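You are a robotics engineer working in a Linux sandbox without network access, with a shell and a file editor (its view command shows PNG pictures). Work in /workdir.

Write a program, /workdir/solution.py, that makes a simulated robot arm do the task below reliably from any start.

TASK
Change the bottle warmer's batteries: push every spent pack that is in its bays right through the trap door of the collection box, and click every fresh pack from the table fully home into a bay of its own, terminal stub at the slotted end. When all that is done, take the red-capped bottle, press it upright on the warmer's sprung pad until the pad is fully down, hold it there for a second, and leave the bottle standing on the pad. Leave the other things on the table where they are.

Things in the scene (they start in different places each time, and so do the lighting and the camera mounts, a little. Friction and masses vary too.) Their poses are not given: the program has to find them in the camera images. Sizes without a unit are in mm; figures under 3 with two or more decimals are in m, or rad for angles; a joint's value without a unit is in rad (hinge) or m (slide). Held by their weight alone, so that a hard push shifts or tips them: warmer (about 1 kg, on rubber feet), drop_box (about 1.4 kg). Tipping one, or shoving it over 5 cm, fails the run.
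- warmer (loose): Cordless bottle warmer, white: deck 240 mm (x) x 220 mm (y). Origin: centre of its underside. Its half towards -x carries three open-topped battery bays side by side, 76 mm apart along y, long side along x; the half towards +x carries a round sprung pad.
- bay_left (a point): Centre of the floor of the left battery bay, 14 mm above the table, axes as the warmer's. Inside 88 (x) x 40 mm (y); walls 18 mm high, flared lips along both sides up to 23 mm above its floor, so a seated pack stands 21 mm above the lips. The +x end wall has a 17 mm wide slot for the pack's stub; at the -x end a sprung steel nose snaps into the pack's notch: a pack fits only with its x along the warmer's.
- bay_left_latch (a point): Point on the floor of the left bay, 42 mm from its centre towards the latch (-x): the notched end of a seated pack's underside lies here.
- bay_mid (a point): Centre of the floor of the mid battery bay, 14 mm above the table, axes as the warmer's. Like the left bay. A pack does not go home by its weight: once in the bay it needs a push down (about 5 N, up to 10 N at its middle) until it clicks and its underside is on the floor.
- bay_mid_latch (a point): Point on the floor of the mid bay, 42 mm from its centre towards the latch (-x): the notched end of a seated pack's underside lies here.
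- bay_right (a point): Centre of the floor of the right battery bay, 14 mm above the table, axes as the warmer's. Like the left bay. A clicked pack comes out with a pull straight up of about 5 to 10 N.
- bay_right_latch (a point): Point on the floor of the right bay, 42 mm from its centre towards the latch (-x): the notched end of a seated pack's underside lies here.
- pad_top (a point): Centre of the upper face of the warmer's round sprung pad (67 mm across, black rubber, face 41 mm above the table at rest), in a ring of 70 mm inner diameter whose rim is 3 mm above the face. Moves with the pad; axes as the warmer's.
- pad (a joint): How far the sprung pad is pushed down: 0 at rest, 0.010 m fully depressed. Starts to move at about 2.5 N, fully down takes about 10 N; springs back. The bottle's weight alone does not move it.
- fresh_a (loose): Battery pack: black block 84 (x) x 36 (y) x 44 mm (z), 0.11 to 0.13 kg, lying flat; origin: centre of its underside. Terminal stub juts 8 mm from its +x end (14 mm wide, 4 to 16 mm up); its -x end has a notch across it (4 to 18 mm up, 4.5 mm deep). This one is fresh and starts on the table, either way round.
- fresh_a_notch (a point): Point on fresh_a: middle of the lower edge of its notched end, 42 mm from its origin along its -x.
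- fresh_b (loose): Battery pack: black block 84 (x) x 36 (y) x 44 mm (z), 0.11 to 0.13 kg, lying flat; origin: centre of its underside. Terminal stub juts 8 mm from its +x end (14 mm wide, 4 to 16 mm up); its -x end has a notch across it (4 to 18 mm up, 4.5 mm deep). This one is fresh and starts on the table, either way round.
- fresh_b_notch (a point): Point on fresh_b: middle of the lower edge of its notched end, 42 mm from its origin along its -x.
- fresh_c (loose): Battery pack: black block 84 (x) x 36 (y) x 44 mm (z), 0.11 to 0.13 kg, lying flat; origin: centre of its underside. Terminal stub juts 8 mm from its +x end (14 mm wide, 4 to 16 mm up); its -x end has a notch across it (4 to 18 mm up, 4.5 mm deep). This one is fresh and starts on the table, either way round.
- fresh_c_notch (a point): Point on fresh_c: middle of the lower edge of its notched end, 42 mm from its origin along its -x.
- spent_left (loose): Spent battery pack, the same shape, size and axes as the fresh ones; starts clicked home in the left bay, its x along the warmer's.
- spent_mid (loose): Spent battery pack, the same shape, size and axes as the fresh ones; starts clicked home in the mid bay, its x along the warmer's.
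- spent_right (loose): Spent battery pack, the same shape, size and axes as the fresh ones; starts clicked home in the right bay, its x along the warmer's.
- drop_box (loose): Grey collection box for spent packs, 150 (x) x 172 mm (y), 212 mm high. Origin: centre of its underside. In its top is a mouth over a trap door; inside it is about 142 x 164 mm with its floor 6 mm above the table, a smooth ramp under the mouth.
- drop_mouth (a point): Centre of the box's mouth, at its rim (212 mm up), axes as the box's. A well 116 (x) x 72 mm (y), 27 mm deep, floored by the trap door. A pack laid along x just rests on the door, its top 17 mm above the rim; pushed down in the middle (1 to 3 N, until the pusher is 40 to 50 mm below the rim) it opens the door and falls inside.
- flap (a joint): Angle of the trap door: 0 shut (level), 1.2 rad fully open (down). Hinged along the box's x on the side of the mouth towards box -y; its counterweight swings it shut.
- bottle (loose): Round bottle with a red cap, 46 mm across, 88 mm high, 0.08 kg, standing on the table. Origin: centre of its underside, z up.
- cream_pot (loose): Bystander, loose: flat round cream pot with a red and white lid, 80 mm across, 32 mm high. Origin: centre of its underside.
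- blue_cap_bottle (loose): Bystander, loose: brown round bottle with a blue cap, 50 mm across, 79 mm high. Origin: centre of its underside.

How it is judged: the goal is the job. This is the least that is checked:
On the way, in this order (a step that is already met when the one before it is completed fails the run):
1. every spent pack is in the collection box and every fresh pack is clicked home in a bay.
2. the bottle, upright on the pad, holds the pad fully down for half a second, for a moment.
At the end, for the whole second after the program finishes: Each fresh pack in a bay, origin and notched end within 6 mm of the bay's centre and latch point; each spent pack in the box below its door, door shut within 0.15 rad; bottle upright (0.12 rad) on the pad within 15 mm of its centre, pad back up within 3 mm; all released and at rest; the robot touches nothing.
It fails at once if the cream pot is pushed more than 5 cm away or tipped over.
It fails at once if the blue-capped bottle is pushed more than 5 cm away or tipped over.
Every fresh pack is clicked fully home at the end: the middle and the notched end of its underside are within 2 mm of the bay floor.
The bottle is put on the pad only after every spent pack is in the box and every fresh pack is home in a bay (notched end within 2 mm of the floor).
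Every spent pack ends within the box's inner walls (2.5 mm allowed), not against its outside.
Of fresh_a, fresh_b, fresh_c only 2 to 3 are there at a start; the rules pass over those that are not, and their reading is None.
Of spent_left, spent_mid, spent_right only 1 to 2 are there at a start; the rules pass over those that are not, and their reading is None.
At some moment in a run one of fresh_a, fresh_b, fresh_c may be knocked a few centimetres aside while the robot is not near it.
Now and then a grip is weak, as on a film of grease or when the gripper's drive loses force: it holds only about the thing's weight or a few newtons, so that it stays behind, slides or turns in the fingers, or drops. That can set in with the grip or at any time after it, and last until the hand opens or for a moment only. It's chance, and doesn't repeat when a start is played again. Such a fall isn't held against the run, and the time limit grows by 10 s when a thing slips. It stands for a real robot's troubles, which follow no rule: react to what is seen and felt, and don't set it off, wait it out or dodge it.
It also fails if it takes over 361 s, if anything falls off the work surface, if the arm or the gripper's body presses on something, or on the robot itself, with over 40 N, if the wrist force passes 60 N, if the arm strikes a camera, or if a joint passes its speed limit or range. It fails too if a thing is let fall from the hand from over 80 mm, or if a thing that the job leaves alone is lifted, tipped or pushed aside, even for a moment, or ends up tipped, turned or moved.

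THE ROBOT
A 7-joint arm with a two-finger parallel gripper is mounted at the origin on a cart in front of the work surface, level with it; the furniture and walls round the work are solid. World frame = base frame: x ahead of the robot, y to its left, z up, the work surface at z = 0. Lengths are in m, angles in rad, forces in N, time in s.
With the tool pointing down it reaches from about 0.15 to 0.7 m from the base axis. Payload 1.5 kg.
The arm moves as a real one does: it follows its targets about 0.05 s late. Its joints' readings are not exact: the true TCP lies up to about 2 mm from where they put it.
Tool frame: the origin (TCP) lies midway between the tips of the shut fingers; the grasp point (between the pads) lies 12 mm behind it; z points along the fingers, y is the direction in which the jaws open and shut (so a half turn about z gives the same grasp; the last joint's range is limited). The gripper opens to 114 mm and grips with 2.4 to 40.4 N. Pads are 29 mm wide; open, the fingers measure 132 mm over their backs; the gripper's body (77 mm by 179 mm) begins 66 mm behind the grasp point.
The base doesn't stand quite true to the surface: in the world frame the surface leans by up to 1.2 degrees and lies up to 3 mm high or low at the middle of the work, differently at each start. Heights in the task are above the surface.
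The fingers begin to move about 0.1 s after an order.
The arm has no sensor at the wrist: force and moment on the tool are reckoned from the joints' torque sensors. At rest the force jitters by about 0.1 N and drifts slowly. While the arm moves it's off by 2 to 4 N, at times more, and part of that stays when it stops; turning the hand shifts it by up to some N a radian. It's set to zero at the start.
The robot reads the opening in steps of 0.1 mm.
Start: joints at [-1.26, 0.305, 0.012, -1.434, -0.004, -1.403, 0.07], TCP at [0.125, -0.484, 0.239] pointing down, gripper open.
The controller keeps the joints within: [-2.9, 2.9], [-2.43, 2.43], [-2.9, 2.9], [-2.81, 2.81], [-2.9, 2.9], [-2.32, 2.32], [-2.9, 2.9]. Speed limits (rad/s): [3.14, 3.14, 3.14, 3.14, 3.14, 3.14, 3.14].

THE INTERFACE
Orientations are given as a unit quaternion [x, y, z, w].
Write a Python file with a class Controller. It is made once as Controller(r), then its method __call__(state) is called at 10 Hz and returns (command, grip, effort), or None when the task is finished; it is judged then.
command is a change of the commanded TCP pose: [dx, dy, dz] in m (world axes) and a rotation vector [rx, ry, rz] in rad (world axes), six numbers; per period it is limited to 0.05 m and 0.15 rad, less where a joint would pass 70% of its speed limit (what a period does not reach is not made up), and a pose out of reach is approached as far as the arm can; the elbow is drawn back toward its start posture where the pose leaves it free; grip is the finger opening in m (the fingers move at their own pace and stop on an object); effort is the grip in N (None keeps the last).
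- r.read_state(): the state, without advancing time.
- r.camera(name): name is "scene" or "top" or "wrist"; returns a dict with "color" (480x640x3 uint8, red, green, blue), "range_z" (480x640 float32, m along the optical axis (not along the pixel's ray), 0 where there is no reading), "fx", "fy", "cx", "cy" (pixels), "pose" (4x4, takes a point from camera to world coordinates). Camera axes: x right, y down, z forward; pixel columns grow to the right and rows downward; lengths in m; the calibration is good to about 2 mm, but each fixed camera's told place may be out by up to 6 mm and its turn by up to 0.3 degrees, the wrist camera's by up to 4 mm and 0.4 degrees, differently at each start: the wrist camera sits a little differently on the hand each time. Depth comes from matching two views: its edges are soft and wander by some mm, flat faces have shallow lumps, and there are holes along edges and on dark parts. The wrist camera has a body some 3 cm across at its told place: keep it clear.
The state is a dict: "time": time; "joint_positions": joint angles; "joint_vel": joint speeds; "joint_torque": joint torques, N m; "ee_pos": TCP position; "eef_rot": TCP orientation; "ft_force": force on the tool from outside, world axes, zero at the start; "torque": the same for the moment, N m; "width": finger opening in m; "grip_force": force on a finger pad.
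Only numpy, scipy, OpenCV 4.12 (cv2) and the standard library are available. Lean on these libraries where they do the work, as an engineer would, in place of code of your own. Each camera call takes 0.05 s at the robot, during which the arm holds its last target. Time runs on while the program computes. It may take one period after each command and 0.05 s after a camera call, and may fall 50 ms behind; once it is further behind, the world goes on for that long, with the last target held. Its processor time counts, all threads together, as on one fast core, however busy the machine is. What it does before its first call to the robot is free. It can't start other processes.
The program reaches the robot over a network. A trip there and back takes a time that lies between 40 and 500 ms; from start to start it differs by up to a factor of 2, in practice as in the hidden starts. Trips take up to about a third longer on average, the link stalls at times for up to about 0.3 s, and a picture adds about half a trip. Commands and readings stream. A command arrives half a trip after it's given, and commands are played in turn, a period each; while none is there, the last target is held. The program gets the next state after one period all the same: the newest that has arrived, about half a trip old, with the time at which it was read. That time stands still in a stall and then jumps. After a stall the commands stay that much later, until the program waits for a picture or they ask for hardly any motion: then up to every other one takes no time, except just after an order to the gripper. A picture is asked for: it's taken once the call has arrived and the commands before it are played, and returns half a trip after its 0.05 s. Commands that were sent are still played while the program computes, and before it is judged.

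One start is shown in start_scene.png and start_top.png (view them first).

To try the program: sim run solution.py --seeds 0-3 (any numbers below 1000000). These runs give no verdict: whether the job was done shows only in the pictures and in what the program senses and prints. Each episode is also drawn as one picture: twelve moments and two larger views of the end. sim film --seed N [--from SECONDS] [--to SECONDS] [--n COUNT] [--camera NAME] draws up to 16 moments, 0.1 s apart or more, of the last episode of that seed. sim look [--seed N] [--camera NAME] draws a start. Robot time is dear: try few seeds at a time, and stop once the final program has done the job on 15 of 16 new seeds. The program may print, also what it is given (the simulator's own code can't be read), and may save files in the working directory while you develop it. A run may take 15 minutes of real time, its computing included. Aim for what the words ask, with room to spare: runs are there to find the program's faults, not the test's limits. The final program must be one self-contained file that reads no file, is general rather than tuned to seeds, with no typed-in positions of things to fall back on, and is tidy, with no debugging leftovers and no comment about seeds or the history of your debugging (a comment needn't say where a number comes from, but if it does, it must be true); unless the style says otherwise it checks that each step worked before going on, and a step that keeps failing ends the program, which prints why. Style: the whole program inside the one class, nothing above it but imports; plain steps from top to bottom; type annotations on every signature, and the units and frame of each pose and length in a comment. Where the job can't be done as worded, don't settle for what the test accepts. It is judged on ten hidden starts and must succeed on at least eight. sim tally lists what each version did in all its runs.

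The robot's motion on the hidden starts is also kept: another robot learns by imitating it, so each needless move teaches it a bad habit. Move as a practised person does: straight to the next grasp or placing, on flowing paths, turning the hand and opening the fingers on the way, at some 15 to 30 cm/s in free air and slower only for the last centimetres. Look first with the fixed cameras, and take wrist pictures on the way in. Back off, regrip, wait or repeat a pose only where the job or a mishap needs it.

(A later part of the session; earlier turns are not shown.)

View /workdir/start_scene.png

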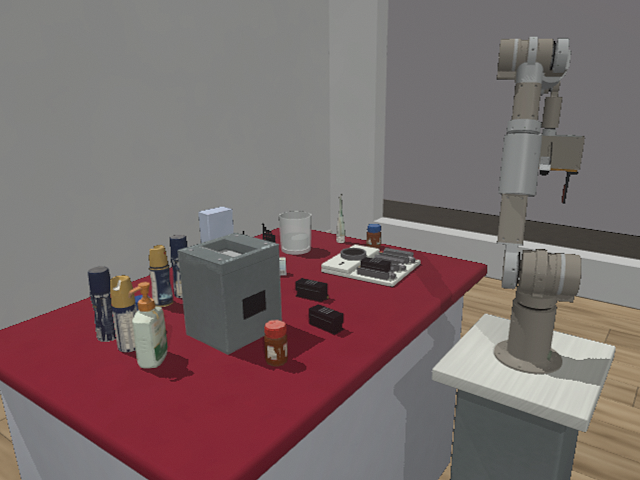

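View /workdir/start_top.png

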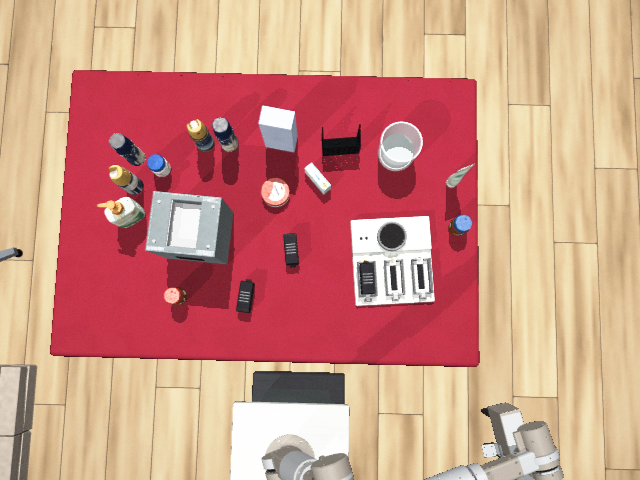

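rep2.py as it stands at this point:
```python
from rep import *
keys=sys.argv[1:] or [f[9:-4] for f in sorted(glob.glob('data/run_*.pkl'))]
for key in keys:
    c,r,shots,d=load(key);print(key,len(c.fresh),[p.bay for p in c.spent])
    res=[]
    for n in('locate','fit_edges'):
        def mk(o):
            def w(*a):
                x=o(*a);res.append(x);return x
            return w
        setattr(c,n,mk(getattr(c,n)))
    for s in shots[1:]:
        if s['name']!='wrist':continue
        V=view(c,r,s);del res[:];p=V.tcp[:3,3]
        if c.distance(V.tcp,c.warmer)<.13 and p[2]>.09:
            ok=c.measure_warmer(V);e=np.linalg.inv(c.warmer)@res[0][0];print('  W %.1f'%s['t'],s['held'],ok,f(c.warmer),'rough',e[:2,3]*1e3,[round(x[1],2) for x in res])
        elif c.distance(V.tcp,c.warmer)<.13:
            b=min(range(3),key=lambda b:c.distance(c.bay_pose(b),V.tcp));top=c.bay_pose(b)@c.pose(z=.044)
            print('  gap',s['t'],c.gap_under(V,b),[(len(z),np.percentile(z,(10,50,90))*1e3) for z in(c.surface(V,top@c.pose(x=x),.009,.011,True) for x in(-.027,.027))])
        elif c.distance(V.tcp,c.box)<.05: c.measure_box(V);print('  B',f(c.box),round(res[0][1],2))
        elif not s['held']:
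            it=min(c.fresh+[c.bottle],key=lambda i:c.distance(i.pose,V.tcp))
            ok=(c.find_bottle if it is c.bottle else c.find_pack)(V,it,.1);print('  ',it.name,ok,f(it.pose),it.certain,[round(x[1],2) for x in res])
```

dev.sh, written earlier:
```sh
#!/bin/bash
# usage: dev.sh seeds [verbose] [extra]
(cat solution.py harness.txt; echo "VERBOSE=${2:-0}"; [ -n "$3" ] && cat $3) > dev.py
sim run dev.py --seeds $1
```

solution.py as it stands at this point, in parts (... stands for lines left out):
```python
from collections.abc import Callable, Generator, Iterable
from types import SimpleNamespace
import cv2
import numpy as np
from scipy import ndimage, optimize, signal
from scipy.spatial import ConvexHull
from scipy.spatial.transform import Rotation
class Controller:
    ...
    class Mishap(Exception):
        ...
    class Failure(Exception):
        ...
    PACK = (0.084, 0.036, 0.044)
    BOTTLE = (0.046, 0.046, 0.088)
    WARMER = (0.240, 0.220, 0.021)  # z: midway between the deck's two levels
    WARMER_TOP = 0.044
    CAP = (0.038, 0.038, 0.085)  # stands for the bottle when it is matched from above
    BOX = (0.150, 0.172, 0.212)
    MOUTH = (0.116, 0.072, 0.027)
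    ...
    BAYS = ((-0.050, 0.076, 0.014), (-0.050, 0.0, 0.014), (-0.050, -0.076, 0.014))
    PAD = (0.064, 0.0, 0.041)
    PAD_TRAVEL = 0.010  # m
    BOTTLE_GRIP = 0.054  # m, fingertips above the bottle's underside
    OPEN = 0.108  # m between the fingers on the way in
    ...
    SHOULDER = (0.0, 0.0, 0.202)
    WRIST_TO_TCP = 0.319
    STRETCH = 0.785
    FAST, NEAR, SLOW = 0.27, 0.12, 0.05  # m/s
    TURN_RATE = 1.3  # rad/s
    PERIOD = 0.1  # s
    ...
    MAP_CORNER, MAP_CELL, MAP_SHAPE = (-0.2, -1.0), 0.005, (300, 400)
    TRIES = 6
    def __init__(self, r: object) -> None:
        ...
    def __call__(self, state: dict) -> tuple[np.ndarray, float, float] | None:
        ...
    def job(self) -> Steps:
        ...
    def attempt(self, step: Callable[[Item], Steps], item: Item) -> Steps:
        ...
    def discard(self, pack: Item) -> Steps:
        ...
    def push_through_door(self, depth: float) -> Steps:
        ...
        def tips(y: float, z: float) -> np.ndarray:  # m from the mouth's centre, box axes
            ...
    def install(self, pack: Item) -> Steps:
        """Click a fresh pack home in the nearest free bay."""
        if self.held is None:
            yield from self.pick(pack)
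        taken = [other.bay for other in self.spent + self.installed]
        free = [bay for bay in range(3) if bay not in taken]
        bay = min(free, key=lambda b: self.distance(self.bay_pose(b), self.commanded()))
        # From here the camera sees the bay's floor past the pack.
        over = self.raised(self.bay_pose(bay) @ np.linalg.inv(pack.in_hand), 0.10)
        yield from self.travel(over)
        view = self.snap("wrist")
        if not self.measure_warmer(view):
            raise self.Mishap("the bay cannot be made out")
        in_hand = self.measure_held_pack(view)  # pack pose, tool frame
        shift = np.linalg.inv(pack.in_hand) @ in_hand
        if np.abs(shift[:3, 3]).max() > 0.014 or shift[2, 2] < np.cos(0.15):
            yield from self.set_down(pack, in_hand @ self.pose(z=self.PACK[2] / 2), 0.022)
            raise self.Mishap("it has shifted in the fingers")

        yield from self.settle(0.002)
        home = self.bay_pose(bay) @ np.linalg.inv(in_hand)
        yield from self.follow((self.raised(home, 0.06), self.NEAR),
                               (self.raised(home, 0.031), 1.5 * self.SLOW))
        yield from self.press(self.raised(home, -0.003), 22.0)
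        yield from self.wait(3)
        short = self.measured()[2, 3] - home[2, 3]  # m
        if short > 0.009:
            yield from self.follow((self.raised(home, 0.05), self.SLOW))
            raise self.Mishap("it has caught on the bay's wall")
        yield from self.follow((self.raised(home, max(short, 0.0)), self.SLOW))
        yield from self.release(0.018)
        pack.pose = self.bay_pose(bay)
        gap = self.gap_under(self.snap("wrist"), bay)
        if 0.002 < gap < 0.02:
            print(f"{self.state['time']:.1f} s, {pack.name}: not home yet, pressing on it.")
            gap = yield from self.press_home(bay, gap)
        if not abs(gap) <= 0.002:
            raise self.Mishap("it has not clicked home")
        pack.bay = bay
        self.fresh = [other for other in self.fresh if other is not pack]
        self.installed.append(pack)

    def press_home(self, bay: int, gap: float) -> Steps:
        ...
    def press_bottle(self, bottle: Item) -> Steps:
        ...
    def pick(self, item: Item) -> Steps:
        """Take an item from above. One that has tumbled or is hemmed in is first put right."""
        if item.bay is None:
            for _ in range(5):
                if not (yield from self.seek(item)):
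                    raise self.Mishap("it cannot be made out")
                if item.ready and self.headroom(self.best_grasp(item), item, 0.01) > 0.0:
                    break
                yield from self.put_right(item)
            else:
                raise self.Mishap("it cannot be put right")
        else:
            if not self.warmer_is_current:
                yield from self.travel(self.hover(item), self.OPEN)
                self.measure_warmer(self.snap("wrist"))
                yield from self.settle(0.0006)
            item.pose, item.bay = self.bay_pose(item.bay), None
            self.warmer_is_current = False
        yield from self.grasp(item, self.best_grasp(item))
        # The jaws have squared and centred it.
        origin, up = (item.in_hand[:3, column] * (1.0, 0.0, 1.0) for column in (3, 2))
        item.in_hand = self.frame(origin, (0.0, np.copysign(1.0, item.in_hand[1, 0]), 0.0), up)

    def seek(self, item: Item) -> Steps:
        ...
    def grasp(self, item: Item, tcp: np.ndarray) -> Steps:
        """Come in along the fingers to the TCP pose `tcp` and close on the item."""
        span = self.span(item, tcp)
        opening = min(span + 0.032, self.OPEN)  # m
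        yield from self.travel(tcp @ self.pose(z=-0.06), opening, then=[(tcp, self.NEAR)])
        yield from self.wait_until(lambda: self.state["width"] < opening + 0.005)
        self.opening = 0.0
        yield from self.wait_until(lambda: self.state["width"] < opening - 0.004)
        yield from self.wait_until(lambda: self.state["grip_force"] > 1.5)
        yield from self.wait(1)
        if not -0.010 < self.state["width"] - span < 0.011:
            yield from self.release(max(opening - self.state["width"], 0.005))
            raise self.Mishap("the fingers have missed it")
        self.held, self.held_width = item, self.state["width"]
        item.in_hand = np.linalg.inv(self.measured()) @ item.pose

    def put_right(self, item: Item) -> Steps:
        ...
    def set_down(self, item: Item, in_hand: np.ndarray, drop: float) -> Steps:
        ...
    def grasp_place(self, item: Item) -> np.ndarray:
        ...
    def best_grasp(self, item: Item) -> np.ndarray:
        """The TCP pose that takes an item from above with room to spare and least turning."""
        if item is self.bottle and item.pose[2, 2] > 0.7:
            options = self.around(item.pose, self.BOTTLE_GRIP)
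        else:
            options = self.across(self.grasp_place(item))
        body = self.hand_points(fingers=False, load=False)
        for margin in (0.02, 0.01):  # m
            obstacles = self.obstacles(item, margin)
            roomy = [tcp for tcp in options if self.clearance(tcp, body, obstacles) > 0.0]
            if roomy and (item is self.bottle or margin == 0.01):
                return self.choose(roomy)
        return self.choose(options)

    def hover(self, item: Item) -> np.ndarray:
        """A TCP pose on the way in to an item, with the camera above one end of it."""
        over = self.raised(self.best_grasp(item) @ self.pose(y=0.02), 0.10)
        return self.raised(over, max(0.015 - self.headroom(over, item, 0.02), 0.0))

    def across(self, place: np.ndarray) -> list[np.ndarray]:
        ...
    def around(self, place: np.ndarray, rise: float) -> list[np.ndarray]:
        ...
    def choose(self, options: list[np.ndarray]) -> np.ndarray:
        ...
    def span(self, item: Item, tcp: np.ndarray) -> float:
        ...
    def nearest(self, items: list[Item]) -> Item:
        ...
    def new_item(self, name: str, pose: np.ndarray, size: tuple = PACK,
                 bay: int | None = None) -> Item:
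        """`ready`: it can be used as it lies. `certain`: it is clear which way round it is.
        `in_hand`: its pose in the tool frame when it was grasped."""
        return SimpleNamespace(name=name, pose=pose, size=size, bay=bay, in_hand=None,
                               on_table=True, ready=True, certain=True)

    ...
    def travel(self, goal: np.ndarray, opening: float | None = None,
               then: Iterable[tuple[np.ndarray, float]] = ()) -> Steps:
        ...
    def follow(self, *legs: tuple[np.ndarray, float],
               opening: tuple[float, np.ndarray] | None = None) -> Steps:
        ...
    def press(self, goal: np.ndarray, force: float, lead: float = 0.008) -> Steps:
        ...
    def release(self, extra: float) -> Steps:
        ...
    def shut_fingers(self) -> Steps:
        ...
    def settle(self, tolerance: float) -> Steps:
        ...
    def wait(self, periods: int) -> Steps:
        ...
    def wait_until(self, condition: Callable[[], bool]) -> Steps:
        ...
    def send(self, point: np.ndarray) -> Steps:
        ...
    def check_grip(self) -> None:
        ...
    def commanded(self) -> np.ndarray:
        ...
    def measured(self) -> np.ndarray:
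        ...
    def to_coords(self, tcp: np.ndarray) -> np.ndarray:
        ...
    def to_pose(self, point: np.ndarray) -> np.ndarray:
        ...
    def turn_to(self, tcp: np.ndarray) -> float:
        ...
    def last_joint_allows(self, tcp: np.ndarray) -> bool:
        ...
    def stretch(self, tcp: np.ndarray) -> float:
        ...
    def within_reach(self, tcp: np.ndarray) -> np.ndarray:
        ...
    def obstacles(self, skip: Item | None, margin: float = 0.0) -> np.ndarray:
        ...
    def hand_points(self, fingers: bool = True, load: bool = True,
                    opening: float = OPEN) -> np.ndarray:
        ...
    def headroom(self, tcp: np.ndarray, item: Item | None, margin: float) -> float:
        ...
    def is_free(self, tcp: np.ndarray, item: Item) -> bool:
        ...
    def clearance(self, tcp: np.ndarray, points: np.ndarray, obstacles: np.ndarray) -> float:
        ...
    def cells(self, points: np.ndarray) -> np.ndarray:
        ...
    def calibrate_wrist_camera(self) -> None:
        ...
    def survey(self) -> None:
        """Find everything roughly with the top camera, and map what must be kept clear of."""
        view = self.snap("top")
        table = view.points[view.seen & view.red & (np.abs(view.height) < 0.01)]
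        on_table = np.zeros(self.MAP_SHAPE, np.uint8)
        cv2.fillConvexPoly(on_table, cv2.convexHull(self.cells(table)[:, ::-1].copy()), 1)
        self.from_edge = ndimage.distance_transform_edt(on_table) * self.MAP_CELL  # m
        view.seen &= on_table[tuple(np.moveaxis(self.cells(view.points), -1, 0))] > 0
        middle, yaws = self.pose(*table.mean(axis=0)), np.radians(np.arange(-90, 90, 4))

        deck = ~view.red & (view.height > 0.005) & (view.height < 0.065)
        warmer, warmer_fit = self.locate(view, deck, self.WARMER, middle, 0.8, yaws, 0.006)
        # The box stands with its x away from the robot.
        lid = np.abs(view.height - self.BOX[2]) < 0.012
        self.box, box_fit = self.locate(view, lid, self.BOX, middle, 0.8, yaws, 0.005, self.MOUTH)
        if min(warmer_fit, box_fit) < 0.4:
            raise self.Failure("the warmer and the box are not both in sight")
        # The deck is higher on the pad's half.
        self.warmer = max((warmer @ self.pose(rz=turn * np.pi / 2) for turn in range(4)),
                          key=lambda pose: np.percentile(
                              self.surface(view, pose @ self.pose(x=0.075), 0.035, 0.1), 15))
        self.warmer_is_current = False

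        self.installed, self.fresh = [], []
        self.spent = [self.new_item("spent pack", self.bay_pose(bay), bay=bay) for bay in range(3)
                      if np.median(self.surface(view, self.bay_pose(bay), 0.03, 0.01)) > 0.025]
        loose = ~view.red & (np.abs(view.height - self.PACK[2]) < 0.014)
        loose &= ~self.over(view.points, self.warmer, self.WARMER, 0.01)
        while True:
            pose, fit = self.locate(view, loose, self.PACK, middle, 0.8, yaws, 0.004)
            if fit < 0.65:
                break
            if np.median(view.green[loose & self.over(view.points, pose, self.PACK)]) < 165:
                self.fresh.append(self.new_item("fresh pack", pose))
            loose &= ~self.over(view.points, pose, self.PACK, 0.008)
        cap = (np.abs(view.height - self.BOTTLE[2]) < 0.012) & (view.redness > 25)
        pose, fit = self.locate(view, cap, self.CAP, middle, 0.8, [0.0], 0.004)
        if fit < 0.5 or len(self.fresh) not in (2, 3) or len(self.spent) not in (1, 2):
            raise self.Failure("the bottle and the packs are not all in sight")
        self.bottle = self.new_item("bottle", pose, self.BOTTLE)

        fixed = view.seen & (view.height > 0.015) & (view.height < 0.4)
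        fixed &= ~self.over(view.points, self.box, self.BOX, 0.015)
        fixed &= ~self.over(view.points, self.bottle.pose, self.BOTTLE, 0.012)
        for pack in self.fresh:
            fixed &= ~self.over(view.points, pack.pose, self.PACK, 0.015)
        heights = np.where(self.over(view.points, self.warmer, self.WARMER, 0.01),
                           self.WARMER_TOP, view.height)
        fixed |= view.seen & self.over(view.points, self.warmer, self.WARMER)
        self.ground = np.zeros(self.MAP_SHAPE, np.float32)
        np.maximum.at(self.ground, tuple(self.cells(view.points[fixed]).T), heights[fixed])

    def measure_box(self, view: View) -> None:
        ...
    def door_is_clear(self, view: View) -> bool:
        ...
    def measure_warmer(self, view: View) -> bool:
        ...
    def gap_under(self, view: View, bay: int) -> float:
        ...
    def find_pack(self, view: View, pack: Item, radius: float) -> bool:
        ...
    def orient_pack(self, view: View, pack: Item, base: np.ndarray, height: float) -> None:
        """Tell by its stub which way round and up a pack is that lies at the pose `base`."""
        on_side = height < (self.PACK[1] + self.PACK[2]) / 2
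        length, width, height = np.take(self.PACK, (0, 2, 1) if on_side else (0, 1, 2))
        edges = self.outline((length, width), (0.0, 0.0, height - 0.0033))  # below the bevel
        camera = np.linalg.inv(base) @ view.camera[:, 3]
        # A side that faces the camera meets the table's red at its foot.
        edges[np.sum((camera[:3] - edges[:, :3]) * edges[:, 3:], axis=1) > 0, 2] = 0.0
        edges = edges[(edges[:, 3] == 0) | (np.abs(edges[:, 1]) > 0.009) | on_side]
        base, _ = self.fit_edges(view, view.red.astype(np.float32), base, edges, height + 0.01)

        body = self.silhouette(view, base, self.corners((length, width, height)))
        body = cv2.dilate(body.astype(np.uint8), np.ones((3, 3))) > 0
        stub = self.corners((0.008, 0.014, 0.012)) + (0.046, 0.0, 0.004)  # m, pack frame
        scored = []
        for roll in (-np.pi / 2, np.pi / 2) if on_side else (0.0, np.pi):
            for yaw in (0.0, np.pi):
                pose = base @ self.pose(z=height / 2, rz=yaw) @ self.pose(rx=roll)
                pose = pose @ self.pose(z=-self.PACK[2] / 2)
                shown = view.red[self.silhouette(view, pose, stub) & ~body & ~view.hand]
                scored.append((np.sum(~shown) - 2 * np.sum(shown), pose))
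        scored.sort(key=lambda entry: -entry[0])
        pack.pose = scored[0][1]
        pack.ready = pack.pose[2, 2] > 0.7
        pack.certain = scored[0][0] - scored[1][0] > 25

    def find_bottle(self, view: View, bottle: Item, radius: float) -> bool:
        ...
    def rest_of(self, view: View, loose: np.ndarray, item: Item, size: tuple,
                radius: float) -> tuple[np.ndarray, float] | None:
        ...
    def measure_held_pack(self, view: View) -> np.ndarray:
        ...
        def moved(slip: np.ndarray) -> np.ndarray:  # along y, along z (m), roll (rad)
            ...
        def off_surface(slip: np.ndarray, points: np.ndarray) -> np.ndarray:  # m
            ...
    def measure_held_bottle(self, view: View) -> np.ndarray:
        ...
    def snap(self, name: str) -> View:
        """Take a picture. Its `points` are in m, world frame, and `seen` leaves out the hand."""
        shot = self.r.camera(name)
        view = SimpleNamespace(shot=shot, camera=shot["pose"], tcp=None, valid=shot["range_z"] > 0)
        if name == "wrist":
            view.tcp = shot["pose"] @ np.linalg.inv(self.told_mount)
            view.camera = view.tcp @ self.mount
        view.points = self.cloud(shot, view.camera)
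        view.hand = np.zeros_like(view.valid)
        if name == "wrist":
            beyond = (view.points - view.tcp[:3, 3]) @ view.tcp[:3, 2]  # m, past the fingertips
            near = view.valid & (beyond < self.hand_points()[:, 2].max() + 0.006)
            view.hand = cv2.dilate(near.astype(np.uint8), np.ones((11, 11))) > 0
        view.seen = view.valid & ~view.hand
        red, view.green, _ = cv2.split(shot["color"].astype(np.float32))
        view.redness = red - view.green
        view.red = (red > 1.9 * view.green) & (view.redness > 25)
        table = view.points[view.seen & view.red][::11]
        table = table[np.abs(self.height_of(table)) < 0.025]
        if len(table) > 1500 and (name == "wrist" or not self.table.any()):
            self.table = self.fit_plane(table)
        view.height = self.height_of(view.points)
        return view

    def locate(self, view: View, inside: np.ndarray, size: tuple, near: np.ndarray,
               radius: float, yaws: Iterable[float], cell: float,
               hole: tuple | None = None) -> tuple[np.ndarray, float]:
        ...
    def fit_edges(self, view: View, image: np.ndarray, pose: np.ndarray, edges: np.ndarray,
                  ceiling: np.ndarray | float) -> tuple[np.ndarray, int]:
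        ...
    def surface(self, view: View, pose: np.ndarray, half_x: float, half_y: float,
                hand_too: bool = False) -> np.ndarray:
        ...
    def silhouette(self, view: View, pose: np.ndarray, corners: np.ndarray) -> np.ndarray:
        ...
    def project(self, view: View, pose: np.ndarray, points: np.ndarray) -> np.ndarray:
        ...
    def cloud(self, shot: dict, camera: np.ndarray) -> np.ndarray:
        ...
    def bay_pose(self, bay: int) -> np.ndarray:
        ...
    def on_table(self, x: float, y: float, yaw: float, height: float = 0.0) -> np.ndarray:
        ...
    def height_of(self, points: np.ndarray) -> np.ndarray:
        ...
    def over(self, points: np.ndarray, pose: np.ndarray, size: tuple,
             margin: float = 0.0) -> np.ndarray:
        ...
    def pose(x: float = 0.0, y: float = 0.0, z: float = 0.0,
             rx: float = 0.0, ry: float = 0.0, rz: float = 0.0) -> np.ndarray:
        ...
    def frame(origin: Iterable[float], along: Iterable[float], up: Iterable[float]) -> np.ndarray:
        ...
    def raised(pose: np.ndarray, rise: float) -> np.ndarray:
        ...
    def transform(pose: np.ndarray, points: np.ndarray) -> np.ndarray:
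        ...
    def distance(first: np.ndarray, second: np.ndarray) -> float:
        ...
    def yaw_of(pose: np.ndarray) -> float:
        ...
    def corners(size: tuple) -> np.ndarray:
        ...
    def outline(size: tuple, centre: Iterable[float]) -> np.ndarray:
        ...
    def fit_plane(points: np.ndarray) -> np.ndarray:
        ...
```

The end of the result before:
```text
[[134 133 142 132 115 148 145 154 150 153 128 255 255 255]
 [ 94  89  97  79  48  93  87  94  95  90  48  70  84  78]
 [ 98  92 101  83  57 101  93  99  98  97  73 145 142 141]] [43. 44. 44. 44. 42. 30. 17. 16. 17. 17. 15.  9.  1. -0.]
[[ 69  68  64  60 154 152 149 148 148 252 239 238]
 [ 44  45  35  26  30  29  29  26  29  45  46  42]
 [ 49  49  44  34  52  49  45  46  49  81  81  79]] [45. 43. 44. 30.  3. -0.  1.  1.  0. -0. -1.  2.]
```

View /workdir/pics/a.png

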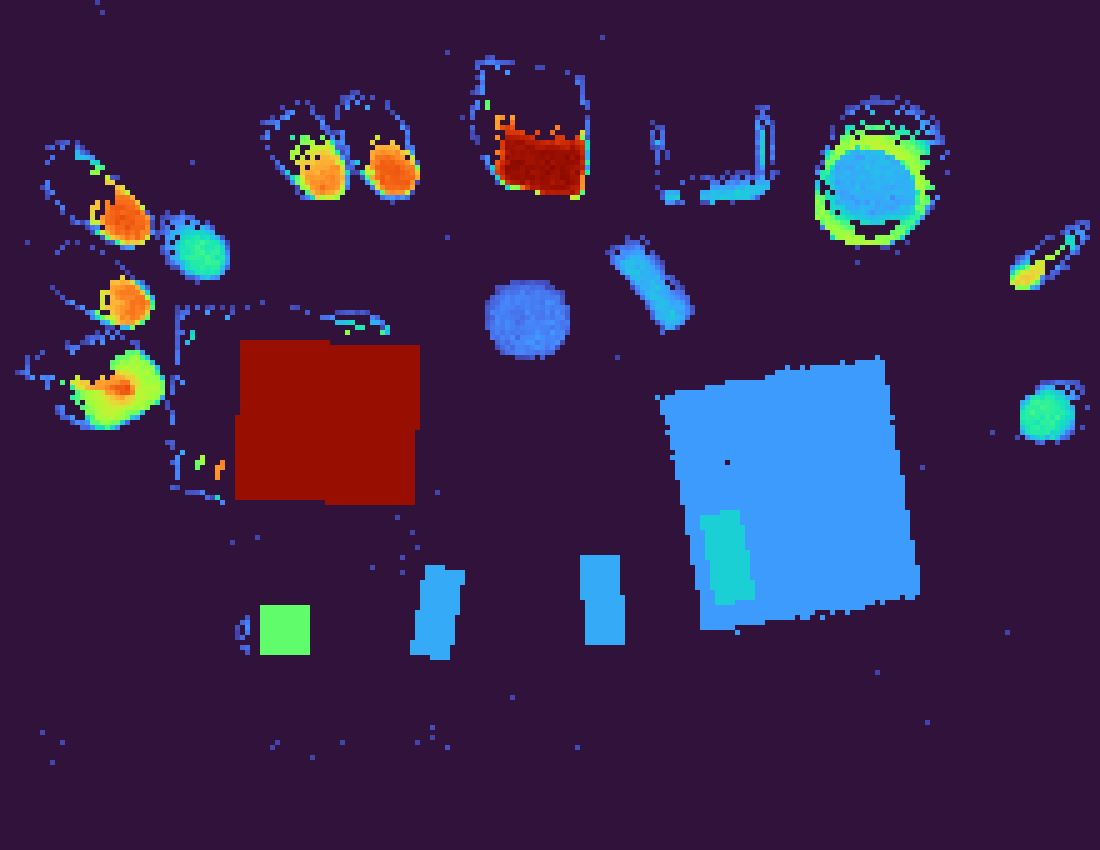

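```bash
cd /workdir; cat > e1.py <<'E'
exec(open('ed.py').read())
rep('''                shown = view.red[self.silhouette(view, pose, stub) & ~body & ~view.hand]
                scored.append((np.sum(~shown) - 2 * np.sum(shown), pose))
''','''                scored.append((votes[self.silhouette(view, pose, stub) & ~body].sum(), pose))
''')
rep('''        scored = []
''','''        # Colour and depth each vote on whether a pixel shows a stub or bare table.
        votes = np.where(view.red, -1, 1) + np.where(view.height > 0.008, 1, -1) * view.valid
        votes[view.hand] = 0
        scored = []
''')
rep("scored[1][0] > 25","scored[1][0] > 60")
rep("red > 1.9 *","red > 2.1 *")
rep("view.height > 0.015) & (view.height < 0.4)","view.height > 0.022) & (view.height < 0.4)")
rep("self.headroom(self.best_grasp(item), item, 0.01)","self.headroom(self.best_grasp(item), item, 0.005)")
rep(between("        for margin in (0.02, 0.01):","    def hover("),'''        for margin in (0.02, 0.005) if item is self.bottle else (0.005,):  # m
            obstacles = self.obstacles(item, margin)
            roomy = [tcp for tcp in options if self.clearance(tcp, body, obstacles) > 0.0]
            if roomy:
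                return self.choose(roomy)
        return self.choose(options)

''')
rep('''- span < 0.011:''','''- span < 0.018:  # the stub adds to a pack''')
rep('''self.held, self.held_width = item, self.state["width"]''','''self.held, self.held_width = item, min(self.state["width"], span)''')
rep('''            yield from self.follow((self.raised(home, 0.05), self.SLOW))
''','''            yield from self.follow((self.raised(home, 0.05), self.SLOW))
            pack.snags += 1
            if pack.snags % 2 == 0:
                yield from self.set_down(pack, centre, self.PACK[2] / 2)
''')
rep('''            yield from self.set_down(pack, in_hand @ self.pose(z=self.PACK[2] / 2), 0.022)
''','''            yield from self.set_down(pack, centre, self.PACK[2] / 2)
''')
rep('''        shift = np.linalg.inv(pack.in_hand) @ in_hand
''','''        centre = in_hand @ self.pose(z=self.PACK[2] / 2)
        shift = np.linalg.inv(pack.in_hand) @ in_hand
''')
rep('''        `in_hand`: its pose in the tool frame when it was grasped."""''','''        `in_hand`: its pose in the tool frame when it was grasped. `snags`: how often it
        has caught on a bay."""''')
rep("ready=True, certain=True)","ready=True, certain=True, snags=0)")
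rep("TRIES = 6","TRIES = 8")
save()
E
python3 e1.py; sed -i 's/^        pack.pose = scored\[0\]\[1\]/        pack.pose = scored[0][1];print("   scores",[int(x[0]) for x in scored])/' solution.py; python3 rep2.py | grep -A1 scores | grep -v '^--' | paste - - | cut -c1-150;  sed -i 's/;print("   scores.*//' solution.py
```

```text
   scores [0, -531, -558, -721]	   fresh pack True [437.44 145.44  -4.19] rpy[ 0.48 -1.06 -8.12] True [0.91, 34]
   scores [0, -522, -569, -692]	   fresh pack True [573.34  22.83  -1.93] rpy[   0.07    0.83 -161.76] True [0.95, 26]
   scores [0, -478, -607, -694]	   fresh pack True [453.62 -10.5   -4.74] rpy[ 0.44 -1.11  1.03] True [0.94, 35]
   scores [0, -568, -632, -774]	   fresh pack True [436.72 154.69   2.84] rpy[  -0.98    0.08 -166.64] True [0.96, 31]
   scores [0, -506, -619, -740]	   fresh pack True [576.16  21.21   0.41] rpy[  0.83   0.56 -17.48] True [0.95, 25]
   scores [0, -488, -588, -716]	   fresh pack True [573.38  15.9    0.29] rpy[  0.84   0.55 -17.31] True [0.92, 28]
   scores [0, -564, -604, -775]	   fresh pack True [432.78 142.26   3.02] rpy[ 0.92 -0.55 20.11] True [0.92, 35]
   scores [-34, -334, -634, -709]	   fresh pack True [540.6   -0.12   1.94] rpy[  -1.12    0.28 -178.14] True [0.96, 39]
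   scores [0, -506, -571, -696]	   fresh pack True [431.29 135.02  -0.53] rpy[-0.05  0.82  5.91] True [0.96, 31]
   scores [0, -540, -550, -693]	   fresh pack True [440.19  -1.67  -0.35] rpy[-0.14  0.78 -9.72] True [0.94, 33]
   scores [466, 55, 0, -524]	   fresh pack True [573.3   23.17  -1.27] rpy[  0.09  -0.81 176.67] True [0.92, 36]
   scores [0, -553, -589, -728]	   fresh pack True [428.07 155.44   5.01] rpy[ 0.48  0.83 14.3 ] True [0.96, 23]
   scores [389, 0, -97, -613]	   fresh pack True [569.42  15.63   2.61] rpy[  -0.5    -0.86 -168.36] True [0.94, 23]
   scores [492, 50, 0, -568]	   fresh pack True [451.51 -11.34   4.3 ] rpy[ 0.07  1.14 -2.49] True [0.96, 26]
   scores [0, -527, -582, -687]	   fresh pack True [437.28 150.46   2.54] rpy[-0.17  0.78 -0.68] True [0.94, 38]
   scores [420, 9, 0, -566]	   fresh pack True [456.52  -0.01   2.83] rpy[  0.18  -0.77 174.9 ] True [0.96, 35]
   scores [395, 0, -78, -605]	   fresh pack True [455.08   0.22   2.88] rpy[  0.16  -0.79 175.4 ] True [0.94, 35]
   scores [408, 33, 0, -555]	   fresh pack True [586.66  28.74   1.48] rpy[-0.24  0.96  4.7 ] True [0.96, 36]
   scores [305, -2, -10, -688]	   fresh pack True [485.88 -50.93   0.9 ] rpy[ 0.24  1.06 11.83] True [0.94, 40]
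   scores [0, -587, -601, -773]	   fresh pack True [485.73 -50.14   0.83] rpy[ 0.27  1.05 11.86] True [0.88, 30]
   scores [0, -548, -605, -718]	   fresh pack True [434.98 150.51   1.42] rpy[-0.22  1.03 -8.76] True [0.96, 31]
   scores [274, 11, 0, -498]	   fresh pack True [435.04 104.24   1.62] rpy[ 0.1   1.21 14.89] True [0.94, 27]
   scores [318, 0, -168, -616]	   fresh pack True [447.9  -11.58   1.63] rpy[0.01 1.22 7.33] True [0.94, 26]
   scores [315, 0, -28, -595]	   fresh pack True [433.39  90.94   1.68] rpy[ 0.12  1.2  14.74] True [0.95, 26]
   scores [300, 0, -44, -582]	   fresh pack True [433.46  90.86   1.65] rpy[ 0.13  1.2  14.77] True [0.96, 21]
   scores [316, 0, -36, -588]	   fresh pack True [433.36  90.78   1.65] rpy[ 0.14  1.2  14.78] True [0.95, 22]
```

```bash
cd /workdir; sed -i "s/^DROP=.*/DROP={'fresh pack':.11,'bottle':.06,'spent pack':.04}/" inj.txt; ./dev.sh 0-1 1 inj.txt | grep -v -e settle -e edges | cut -c1-150
```

```text
seed 0: ran (311.22 s, 3.84 s of it while the program computed)
  peaks (forces smoothed over 0.04 s; joint_speed as a share of its limit): {'wrist_N': 18.04, 'joint_speed': 0.66}
  printed:
    0.0 mount [-2.6  1.1 -1.1] spent [2] fresh 2 W [ 565.3 -258.7    6.8] [  0.6   0.2 -10. ] B [647.8 290.6  12.8] [0.6 0.1 2. ]
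    3.6 grasp spent pack [ 500.  -322.8   36. ] [ 180.     0.8 -100.8]
    6.6 INJECT spent pack [ 0.513 -0.269  0.106]
    7.3 s, spent pack: it has slipped from the fingers.
    8.2 pack True 0.1 [ 520.7 -239.6   30.3] [-12.9 -12.8   6. ] False True True 0.61
    9.5 pack True 0.1 [ 518.7 -217.3   34.2] [ 38.6 -12.2   2. ] False True True 0.6
    9.8 grasp spent pack [ 515.6 -231.2   51. ] [-179.9    0.8  -88. ]
    15.0 box [641.8 293.6   6.4] [ 0.6 -0.1  4. ] 0.61
    15.0 inhand [-10.1   0.   17.9] [-141.1    0.   -90. ] exp [-13.2  -0.   17.1] [-141.6    0.   -90. ]
    18.9 press short 5.1 Fz [0, 0, -1, 1, 0, 0, 1, -1] Fxy [1.6 1.1] lat [ 3.2 -9.4]
    19.6 press short 12.0 Fz [1, 0, 2, 0, -1, -2, 6] Fxy [1.5 4.7] lat [-0.2  6. ]
    20.9 box [640.4 286.1   6.2] [ 0.6 -0.1  4. ] 0.77
    20.9 door True 10812 [-0.9 -0.5  0.2  0.8  1.2]
    23.1 pack True 0.1 [446.  131.4   4.8] [ -0.6  -0.  166.7] True True True 0.95
    23.3 grasp fresh pack [445.9 131.2  26.8] [ 180.     0.6 -103.3]
    26.9 INJECT fresh pack [0.477 0.018 0.11 ]
    27.8 s, fresh pack: it has slipped from the fingers.
    28.6 pack False 0.1 [489.9 -28.3   3.3] [ -0.3  -0.5 106.4] True True True 0.32
    28.6 pack True 0.45 [611.2 -28.4  10.7] [-2.9  5.5 86. ] False False True 0.95
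    30.1 pack True 0.1 [604.6 -21.   47.3] [179.7   1.  -90.6] True False True 0.9
    30.7 grasp fresh pack [604.5 -20.7  25.3] [-179.     0.3   -0.5]
    36.4 press short 10.5 Fz [-2, -1, -1, -1, -1, 0, -1, 0, 0] Fxy [4.1 7.8] lat [-0.2  0.5]
    39.2 pack True 0.1 [600.5 -34.5  47.2] [-179.4    0.6   -3.1] True False True 0.9
    39.5 grasp fresh pack [600.2 -36.4  27.3] [-179.6  -45.3   86.3]
    46.8 press short 11.1 Fz [1, 1, 2, 1, 1, 0, 1, 2, 4] Fxy [1.  1.6] lat [ 0.1 -1.1]
    50.1 pack True 0.1 [609.1 -57.   20.8] [ 89.3   0.1 177.6] True False True 0.79
    50.4 grasp fresh pack [610. -35.  21.] [-179.9    0.7  -92.4]
    55.2 press short 6.1 Fz [1, 0, -1, 0, -1, -1, -1, -1, -1, -2, 3] Fxy [2.1 1.6] lat [0.1 0.2]
    58.0 pack True 0.1 [608.5 -56.7  20.7] [ 89.3   0.  176.9] True False True 0.79
    58.2 grasp fresh pack [609.6 -34.7  21. ] [-180.     0.7  -93.1]
    63.0 press short 6.1 Fz [-1, -1, 0, -1, 0, -1, -1, 0, -2, -1, 4] Fxy [1.9 1.3] lat [ 0.1 -0.1]
    65.8 pack True 0.1 [609.1 -57.4  20.7] [ 89.3   0.  177.1] True False True 0.79
    66.1 grasp fresh pack [610.3 -35.4  21. ] [-180.     0.7  -92.9]
    70.9 press short 6.1 Fz [-2, 0, -1, -1, -2, 0, -1, -1, -1, -1, 4] Fxy [1.9 2. ] lat [ 0.1 -0.1]
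    72.9 s, fresh pack: it cannot be put right.
    73.7 pack True 0.1 [609.2 -56.9  20.7] [ 89.3   0.  177.3] True False True 0.76
    74.0 grasp fresh pack [610.3 -34.9  21. ] [-180.     0.7  -92.7]
    78.8 press short 6.1 Fz [-1, 0, -1, -1, -1, 0, -2, -2, -1, -1, 4] Fxy [1.9 1.3] lat [0.1 0. ]
    81.6 pack True 0.1 [609.  -57.3  20.7] [ 89.3   0.  176.6] True False True 0.8
    81.9 grasp fresh pack [610.3 -35.4  21. ] [-180.     0.7  -93.4]
    86.7 press short 6.1 Fz [-1, -1, -2, -1, -1, -1, -1, -2, 0, -1, 3] Fxy [1.1 2.3] lat [ 0.1 -0.2]
    89.5 pack True 0.1 [609.1 -57.2  20.7] [ 89.3   0.  176.9] True False True 0.79
    89.8 grasp fresh pack [610.3 -35.2  21. ] [-180.     0.7  -93.1]
    94.6 press short 6.1 Fz [-1, -1, -1, -1, 0, 0, 0, -1, -2, 0, 3] Fxy [1.5 1.4] lat [ 0.1 -0.1]
    97.4 pack True 0.1 [609.3 -57.5  20.7] [ 89.3   0.  177.5] True False True 0.78
    97.7 grasp fresh pack [610.3 -35.6  21. ] [-180.     0.7  -92.5]
    102.5 press short 6.1 Fz [-1, 0, -1, -1, -2, -1, -1, -2, -1, -2, 2] Fxy [2.3 1.1] lat [0.1 0. ]
    105.3 pack True 0.1 [609.  -57.2  20.7] [ 89.3   0.  176.9] True False True 0.78
    105.6 grasp fresh pack [610.2 -35.2  21. ] [-180.     0.7  -93.1]
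    110.4 press short 6.1 Fz [-1, -1, 0, 0, -2, -2, -1, -2, -2, -1, 3] Fxy [0.8 1.8] lat [ 0.1 -0.1]
    112.4 s, fresh pack: it cannot be put right.
    113.2 pack True 0.1 [609.1 -57.2  20.7] [ 89.3   0.  177. ] True False True 0.79
    113.5 grasp fresh pack [610.2 -35.3  21. ] [-180.     0.7  -93. ]
    118.5 press short 6.2 Fz [-2, -1, -1, -3, -1, -1, 0, -1, -1, -1, -1, -2, -1] Fxy [1.5 1.6] lat [-0.1 -0.1]
    121.4 pack True 0.1 [609.3 -57.6  20.7] [ 89.3   0.1 177.5] True False True 0.79
    121.8 grasp fresh pack [610.3 -35.6  21. ] [-179.9    0.7  -92.5]
    126.6 press short 6.1 Fz [-1, 0, -1, 0, -2, -1, 0, -1, -1, -1, 3] Fxy [2.6 1.4] lat [0.1 0.1]
    129.4 pack True 0.1 [609.1 -57.2  20.7] [ 89.3   0.  176.9] True False True 0.8
    129.7 grasp fresh pack [610.2 -35.2  21. ] [-180.     0.7  -93.1]
    134.5 press short 6.1 Fz [-1, 0, 0, -1, -2, -1, -1, -2, -1, 0, 3] Fxy [1.8 1.2] lat [ 0.1 -0.1]
    137.3 pack True 0.1 [609.2 -57.4  20.7] [ 89.3   0.1 177.4] True False True 0.78
    137.6 grasp fresh pack [610.2 -35.5  21. ] [-179.9    0.7  -92.6]
    142.4 press short 6.1 Fz [-2, -1, -1, -1, -2, -2, 0, 0, -3, -2, 3] Fxy [1.5 2. ] lat [0.1 0. ]
    145.2 pack True 0.1 [609.  -57.2  20.7] [ 89.3   0.  176.9] True False True 0.79
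    145.5 grasp fresh pack [610.2 -35.2  21. ] [-180.     0.7  -93.1]
    150.3 press short 6.1 Fz [-1, -2, -1, -2, -2, -1, -1, -2, -1, -1, 3] Fxy [1.8 1.8] lat [ 0.1 -0.1]
    152.3 s, fresh pack: it cannot be put right.
    153.1 pack True 0.1 [609.4 -57.6  20.7] [ 89.3   0.1 177.6] True False True 0.8
    153.4 grasp fresh pack [610.3 -35.7  21. ] [-179.9    0.7  -92.4]
    158.1 press short 6.3 Fz [-2, -1, -3, -3, -2, -1, 0, 0, -2, -1] Fxy [1.1 2. ] lat [0.1 0.1]
    160.9 pack True 0.1 [608.4 -56.6  20.8] [ 89.3   0.  176.6] True False True 0.81
    161.2 grasp fresh pack [609.7 -34.6  21. ] [-180.     0.7  -93.4]
    166.0 press short 6.1 Fz [-1, 0, -1, -1, 0, -2, -1, -2, -1, -1, 3] Fxy [2.  1.5] lat [ 0.1 -0.2]
    168.8 pack True 0.1 [609.1 -57.2  20.7] [ 89.3   0.  177. ] True False True 0.79
    169.1 grasp fresh pack [610.2 -35.2  21. ] [-180.     0.7  -93. ]
    173.8 press short 6.3 Fz [-2, -1, 1, -2, -2, -2, -1, -1, -1, 0] Fxy [1.2 1.4] lat [ 0.1 -0.1]
    176.6 pack True 0.1 [608.  -56.5  20.8] [ 89.3   0.  177. ] True False True 0.8
    176.9 grasp fresh pack [609.2 -34.6  21. ] [-180.     0.7  -93. ]
    181.7 press short 6.1 Fz [-2, -1, -1, 0, -2, -1, 0, -1, -1, -2, 3] Fxy [0.9 1.3] lat [ 0.1 -0.1]
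    184.5 pack True 0.1 [609.3 -57.5  20.7] [ 89.3   0.1 177.4] True False True 0.8
    184.8 grasp fresh pack [610.2 -35.5  21. ] [-179.9    0.7  -92.6]
    189.6 press short 6.1 Fz [-1, -1, -1, -1, -1, -2, -2, -1, -1, -2, 3] Fxy [1.6 1.6] lat [0.1 0.1]
    191.6 s, fresh pack: it cannot be put right.
    192.4 pack True 0.1 [609.1 -57.2  20.7] [ 89.3   0.  176.9] True False True 0.78
    192.7 grasp fresh pack [610.2 -35.2  21. ] [-180.     0.7  -93.1]
    197.5 press short 6.1 Fz [-2, -3, 0, -1, -2, -1, -2, -1, -1, -1, 3] Fxy [1.9 1.1] lat [ 0.1 -0.1]
    200.3 pack True 0.1 [609.3 -57.5  20.7] [ 89.3   0.1 177.4] True False True 0.8
    200.6 grasp fresh pack [610.3 -35.6  21. ] [-179.9    0.7  -92.6]
    205.4 press short 6.1 Fz [0, -1, -2, 0, -2, -1, 0, -2, -2, -1, 3] Fxy [1.7 1. ] lat [0.1 0. ]
    208.2 pack True 0.1 [609.  -57.2  20.8] [ 89.3   0.  176.9] True False True 0.8
    208.5 grasp fresh pack [610.2 -35.2  21. ] [-180.     0.7  -93.1]
    213.3 press short 6.1 Fz [1, 1, 1, -2, -1, -1, -2, -2, -2, -1, 3] Fxy [1.6 2.7] lat [ 0.1 -0.1]
    216.1 pack True 0.1 [609.2 -57.4  20.7] [ 89.3   0.1 177.2] True False True 0.79
    216.4 grasp fresh pack [610.3 -35.4  21. ] [-179.9    0.7  -92.8]
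    221.2 press short 6.1 Fz [-1, -1, -1, -1, -2, 0, 0, 0, -2, -1, 4] Fxy [1.4 1.2] lat [ 0.1 -0. ]
    224.0 pack True 0.1 [609.  -57.2  20.8] [ 89.3   0.1 176.9] True False True 0.8
    224.3 grasp fresh pack [610.2 -35.2  21. ] [-179.9    0.7  -93.1]
    229.1 press short 6.1 Fz [-1, 0, -2, 0, -1, -2, 0, -2, -1, -1, 4] Fxy [1.2 1.6] lat [ 0.1 -0.1]
    231.1 s, fresh pack: it cannot be put right.
    231.9 pack True 0.1 [609.3 -57.5  20.7] [ 89.3   0.1 177.5] True False True 0.78
    232.2 grasp fresh pack [610.2 -35.5  21. ] [-179.9    0.7  -92.5]
    237.0 press short 6.1 Fz [-1, -1, 0, -1, 0, -1, -1, -1, -2, 0, 3] Fxy [1.4 1.5] lat [0.1 0.1]
    239.8 pack True 0.1 [609.  -57.2  20.7] [ 89.3   0.  176.9] True False True 0.8
    240.1 grasp fresh pack [610.2 -35.2  21. ] [-180.     0.7  -93.1]
    244.9 press short 6.1 Fz [-2, -2, -1, -3, -1, -2, -2, -1, -1, -1, 4] Fxy [1.3 2.2] lat [ 0.1 -0.1]
    247.7 pack True 0.1 [609.3 -57.5  20.7] [ 89.3   0.1 177.5] True False True 0.78
    248.0 grasp fresh pack [610.2 -35.6  21. ] [-179.9    0.7  -92.5]
    252.8 press short 6.1 Fz [-1, -1, -1, -1, -2, -2, -2, 0, -2, -1, 3] Fxy [1.7 1.6] lat [0.1 0.1]
    255.6 pack True 0.1 [609.1 -57.2  20.7] [ 89.3   0.  177. ] True False True 0.79
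    255.9 grasp fresh pack [610.2 -35.2  21. ] [-180.     0.7  -93. ]
    260.7 press short 6.1 Fz [0, -1, 0, 0, 0, -1, -1, -2, -1, -1, 2] Fxy [1.1 1.5] lat [ 0.1 -0.1]
    263.5 pack True 0.1 [609.  -57.2  20.7] [ 89.3   0.  176.9] True False True 0.78
    263.8 grasp fresh pack [610.2 -35.2  21. ] [-180.     0.7  -93.1]
    268.6 press short 6.1 Fz [-1, -1, 0, 0, -1, -1, -1, 0, 0, -1, 4] Fxy [1.5 1.7] lat [ 0.1 -0.1]
    270.6 s, fresh pack: it cannot be put right.
    271.4 pack True 0.1 [609.3 -57.5  20.7] [ 89.3   0.1 177.5] True False True 0.79
    271.7 grasp fresh pack [610.3 -35.5  21. ] [-179.9    0.7  -92.5]
    276.5 press short 6.1 Fz [-1, -1, 0, -1, 0, -1, -1, -1, 0, 1, 4] Fxy [1.5 2.5] lat [0.1 0.1]
    279.3 pack True 0.1 [609.  -57.2  20.8] [ 89.3   0.1 176.9] True False True 0.8
    279.5 grasp fresh pack [610.2 -35.2  21. ] [-179.9    0.7  -93.1]
    284.3 press short 6.1 Fz [-1, -1, -3, -2, -1, -1, 0, 0, -1, -2, 2] Fxy [1.1 1.8] lat [ 0.1 -0.1]
    287.1 pack True 0.1 [609.2 -57.3  20.7] [ 89.3   0.  177.1] True False True 0.79
    287.4 grasp fresh pack [610.3 -35.3  21. ] [-180.     0.7  -92.9]
    292.1 press short 6.3 Fz [-2, -2, 0, 0, -1, 0, -2, -2, -1, -1] Fxy [1.2 0.8] lat [ 0.1 -0. ]
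    294.9 pack True 0.1 [608.5 -57.2  20.7] [ 89.3   0.  176.9] True False True 0.81
    295.2 grasp fresh pack [609.7 -35.2  21. ] [-180.     0.7  -93.1]
    299.8 press short 10.0 Fz [-1, -2, -1, -2, -2, -1, -1, -1, 2] Fxy [1.3 1.6] lat [ 0.1 -0.2]
    302.6 pack True 0.1 [611.3 -60.7  20.7] [  89.3    0.2 -171.9] True False True 0.79
    302.9 grasp fresh pack [608.2 -38.9  21. ] [-179.8    0.7  -81.9]
    307.6 press short 6.0 Fz [-1, -1, -1, -1, -2, -1, 0, 0, -2, 0, -2, 0, -1, 3] Fxy [1.3 1.8] lat [0.5 0.4]
    309.7 s, fresh pack: it cannot be put right.
    Giving up: 8 tries with the fresh pack went wrong.
    key 0.4016
seed 1: ran (111.02 s, 1.9 s of it while the program computed)
  peaks (forces smoothed over 0.04 s; joint_speed as a share of its limit): {'wrist_N': 24.78, 'joint_speed': 0.63}
  printed:
    0.0 mount [-2.3 -2.7  0.1] spent [0] fresh 2 W [ 552.5 -195.1    4.4] [ 0.3  1.  10. ] B [621.  276.5   4.1] [0.1 1.  2. ]
    5.2 grasp spent pack [ 493.9 -136.2   36.8] [179.    0.2 -79.6]
    8.2 INJECT spent pack [ 0.51  -0.085  0.118]
    8.9 s, spent pack: it has slipped from the fingers.
    9.9 pack True 0.1 [478.1 -50.3   1.1] [0.2 1.1 8.8] True True True 0.94
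    11.1 pack True 0.1 [478.1 -49.4   1. ] [0.2 1.1 8.5] True True True 0.9
    11.3 grasp spent pack [478.5 -49.4  22.9] [178.9   0.2 -81.6]
    16.1 box [624.  272.   -1.7] [-0.1  1.1 -1. ] 0.56
    16.1 inhand [ 1.1  0.  22. ] [180.   0. -90.] exp [ 0.2  0.  22. ] [-180.    0.  -90.]
    19.8 press short 5.8 Fz [0, 0, 1, -1, 0, 2, 4, 3] Fxy [2.5 1.5] lat [ 2.9 -8.6]
    20.6 press short 1.9 Fz [2, 3, 4, 0, 1, -1, 2, 3] Fxy [1.2 5.2] lat [-0.2  0.9]
    21.9 box [624.  270.5  -1.7] [-0.1  1.1 -2. ] 0.76
    21.9 door True 10375 [-1.  -0.6  0.1  0.7  1.1]
    24.1 pack True 0.1 [434.9 150.2   1.4] [-0.2  1.  -9.7] True True True 0.96
    24.4 grasp fresh pack [435.3 150.3  23.4] [179.   -0.2 -99.7]
    28.2 INJECT fresh pack [0.458 0.041 0.146]
    28.9 s, fresh pack: it has slipped from the fingers.
    29.8 pack False 0.1 [482.1 -78.    0.8] [0.1 1.  8.8] True True True 0.19
    29.8 pack True 0.45 [428.   98.4   0.9] [-3.1  5.  42. ] True False True 0.86
    31.7 pack True 0.1 [414.1 111.5  19.9] [90.8  0.8 44.2] True False True 0.82
    31.9 grasp fresh pack [429.4  95.7  19.6] [179.2   0.8 -45.8]
    36.3 press short 6.1 Fz [-1, -1, 0, -2, -1, 1, -1, 1, -1, 0] Fxy [1.1 1.6] lat [ 0.1 -0. ]
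    39.1 pack True 0.1 [389.6 148.7  20.2] [90.4  1.  19.4] True False True 0.82
    39.4 grasp fresh pack [397.6 125.9  22.2] [179.3  45.2 -71.7]
    45.0 press short 12.4 Fz [1, 0, 1, 1, -1, -1, -1, 1] Fxy [1.4 3.4] lat [ 0.1 -0.2]
    48.3 pack True 0.1 [399.2 129.4   2. ] [ 0.4  1.  19.3] True True True 0.96
    48.5 grasp fresh pack [399.6 129.4  24. ] [179.    0.4 -70.7]
    52.5 inhand [ 0.6  0.  21.6] [-179.9    0.   -90. ] exp [ 0.1 -0.  21.7] [180.   0. -90.]
    55.1 press short 3.4 Fz [-1, -1, 0, 0, -2, -1, -1, -1, 0, -1, 0, -2] Fxy [3.5 1.4] lat [ 0.4 -0.1]
    56.0 gap 0.35
    58.0 pack True 0.1 [449.3 -14.    1.3] [ 0.   1.1 -0.6] True True True 0.97
    58.2 grasp fresh pack [449.7 -14.   23.3] [178.9   0.  -90.6]
    62.2 inhand [ 0.  0. 22.] [-179.9    0.   -90. ] exp [-0.5  0.  22.1] [-180.    0.  -90.]
    64.8 press short 3.5 Fz [0, -1, 0, 0, -2, 0, -1, 2, 2, 0, -2, -1] Fxy [3.3 1.4] lat [ 0.6 -0.2]
    65.7 gap 0.32
    69.2 bottle True 0.1 [420.7 306.9   1.8] [-0.1  1.1 -0. ] True True 0.89
    69.4 grasp bottle [421.7 307.   55.8] [178.9   0.1 -80. ]
    72.7 INJECT bottle [0.448 0.241 0.194]
    73.4 s, bottle: it has slipped from the fingers.
    75.0 bottle False 0.1 [484.  151.4   0.6] [ 0.1  1.1 10.3] True True 0.14
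    75.0 bottle False 0.45 [484.  151.4   0.6] [ 0.1  1.1 10.3] True True 0.33
    76.8 bottle True 0.45 [453.9 260.2  24. ] [ 90.1  -1.1 180. ] True False 0.89
    78.5 bottle True 0.1 [455.3 260.   24.1] [  90.    -1.1 -176. ] True False 0.89
    78.7 grasp bottle [452.3 303.9  16.1] [178.9  -0.  -86. ]
    84.6 press short 9.9 Fz [0, -1, 0, 1, 0, 1, -1, -1, -1] Fxy [1.7 1.8] lat [0.2 0.3]
    88.0 bottle True 0.1 [439.1 182.7  24.3] [  89.5   -1.  -152. ] True False 0.91
    88.4 grasp bottle [417.5 223.4  26.8] [179.3 -44.7 -61. ]
    95.3 press short 13.3 Fz [-2, -2, -1, -2, -2, -1, -1, 2] Fxy [4.4 5.8] lat [-0.7 -0.9]
    98.6 bottle True 0.1 [421.3 219.5   2. ] [-0.2  1.2  0. ] True True 0.89
    98.8 grasp bottle [422.4 219.7  56. ] [-179.    -0.6  130. ]
    103.5 inhand [-0.1  0.  53.9] [179.2   0.   90. ] exp [-0.1  0.  53.8] [180.   0.  90.]
    105.6 press short 9.4 Fz [-2, -1, 0, 3, 3, 6, 6, 8, 10] Fxy [4.9 4.9] lat [ 0.2 -0. ]
    109.4 bottle True 0.05 [ 619.3 -189.7   40.6] [-0.1  1.2 -0. ] True True 0.64
    Done.
    key 0.4279
seed 0 drawn, picture: /workdir/pics/film_20_0.png
seed 1 drawn, picture: /workdir/pics/film_20_1.png
2 run
```

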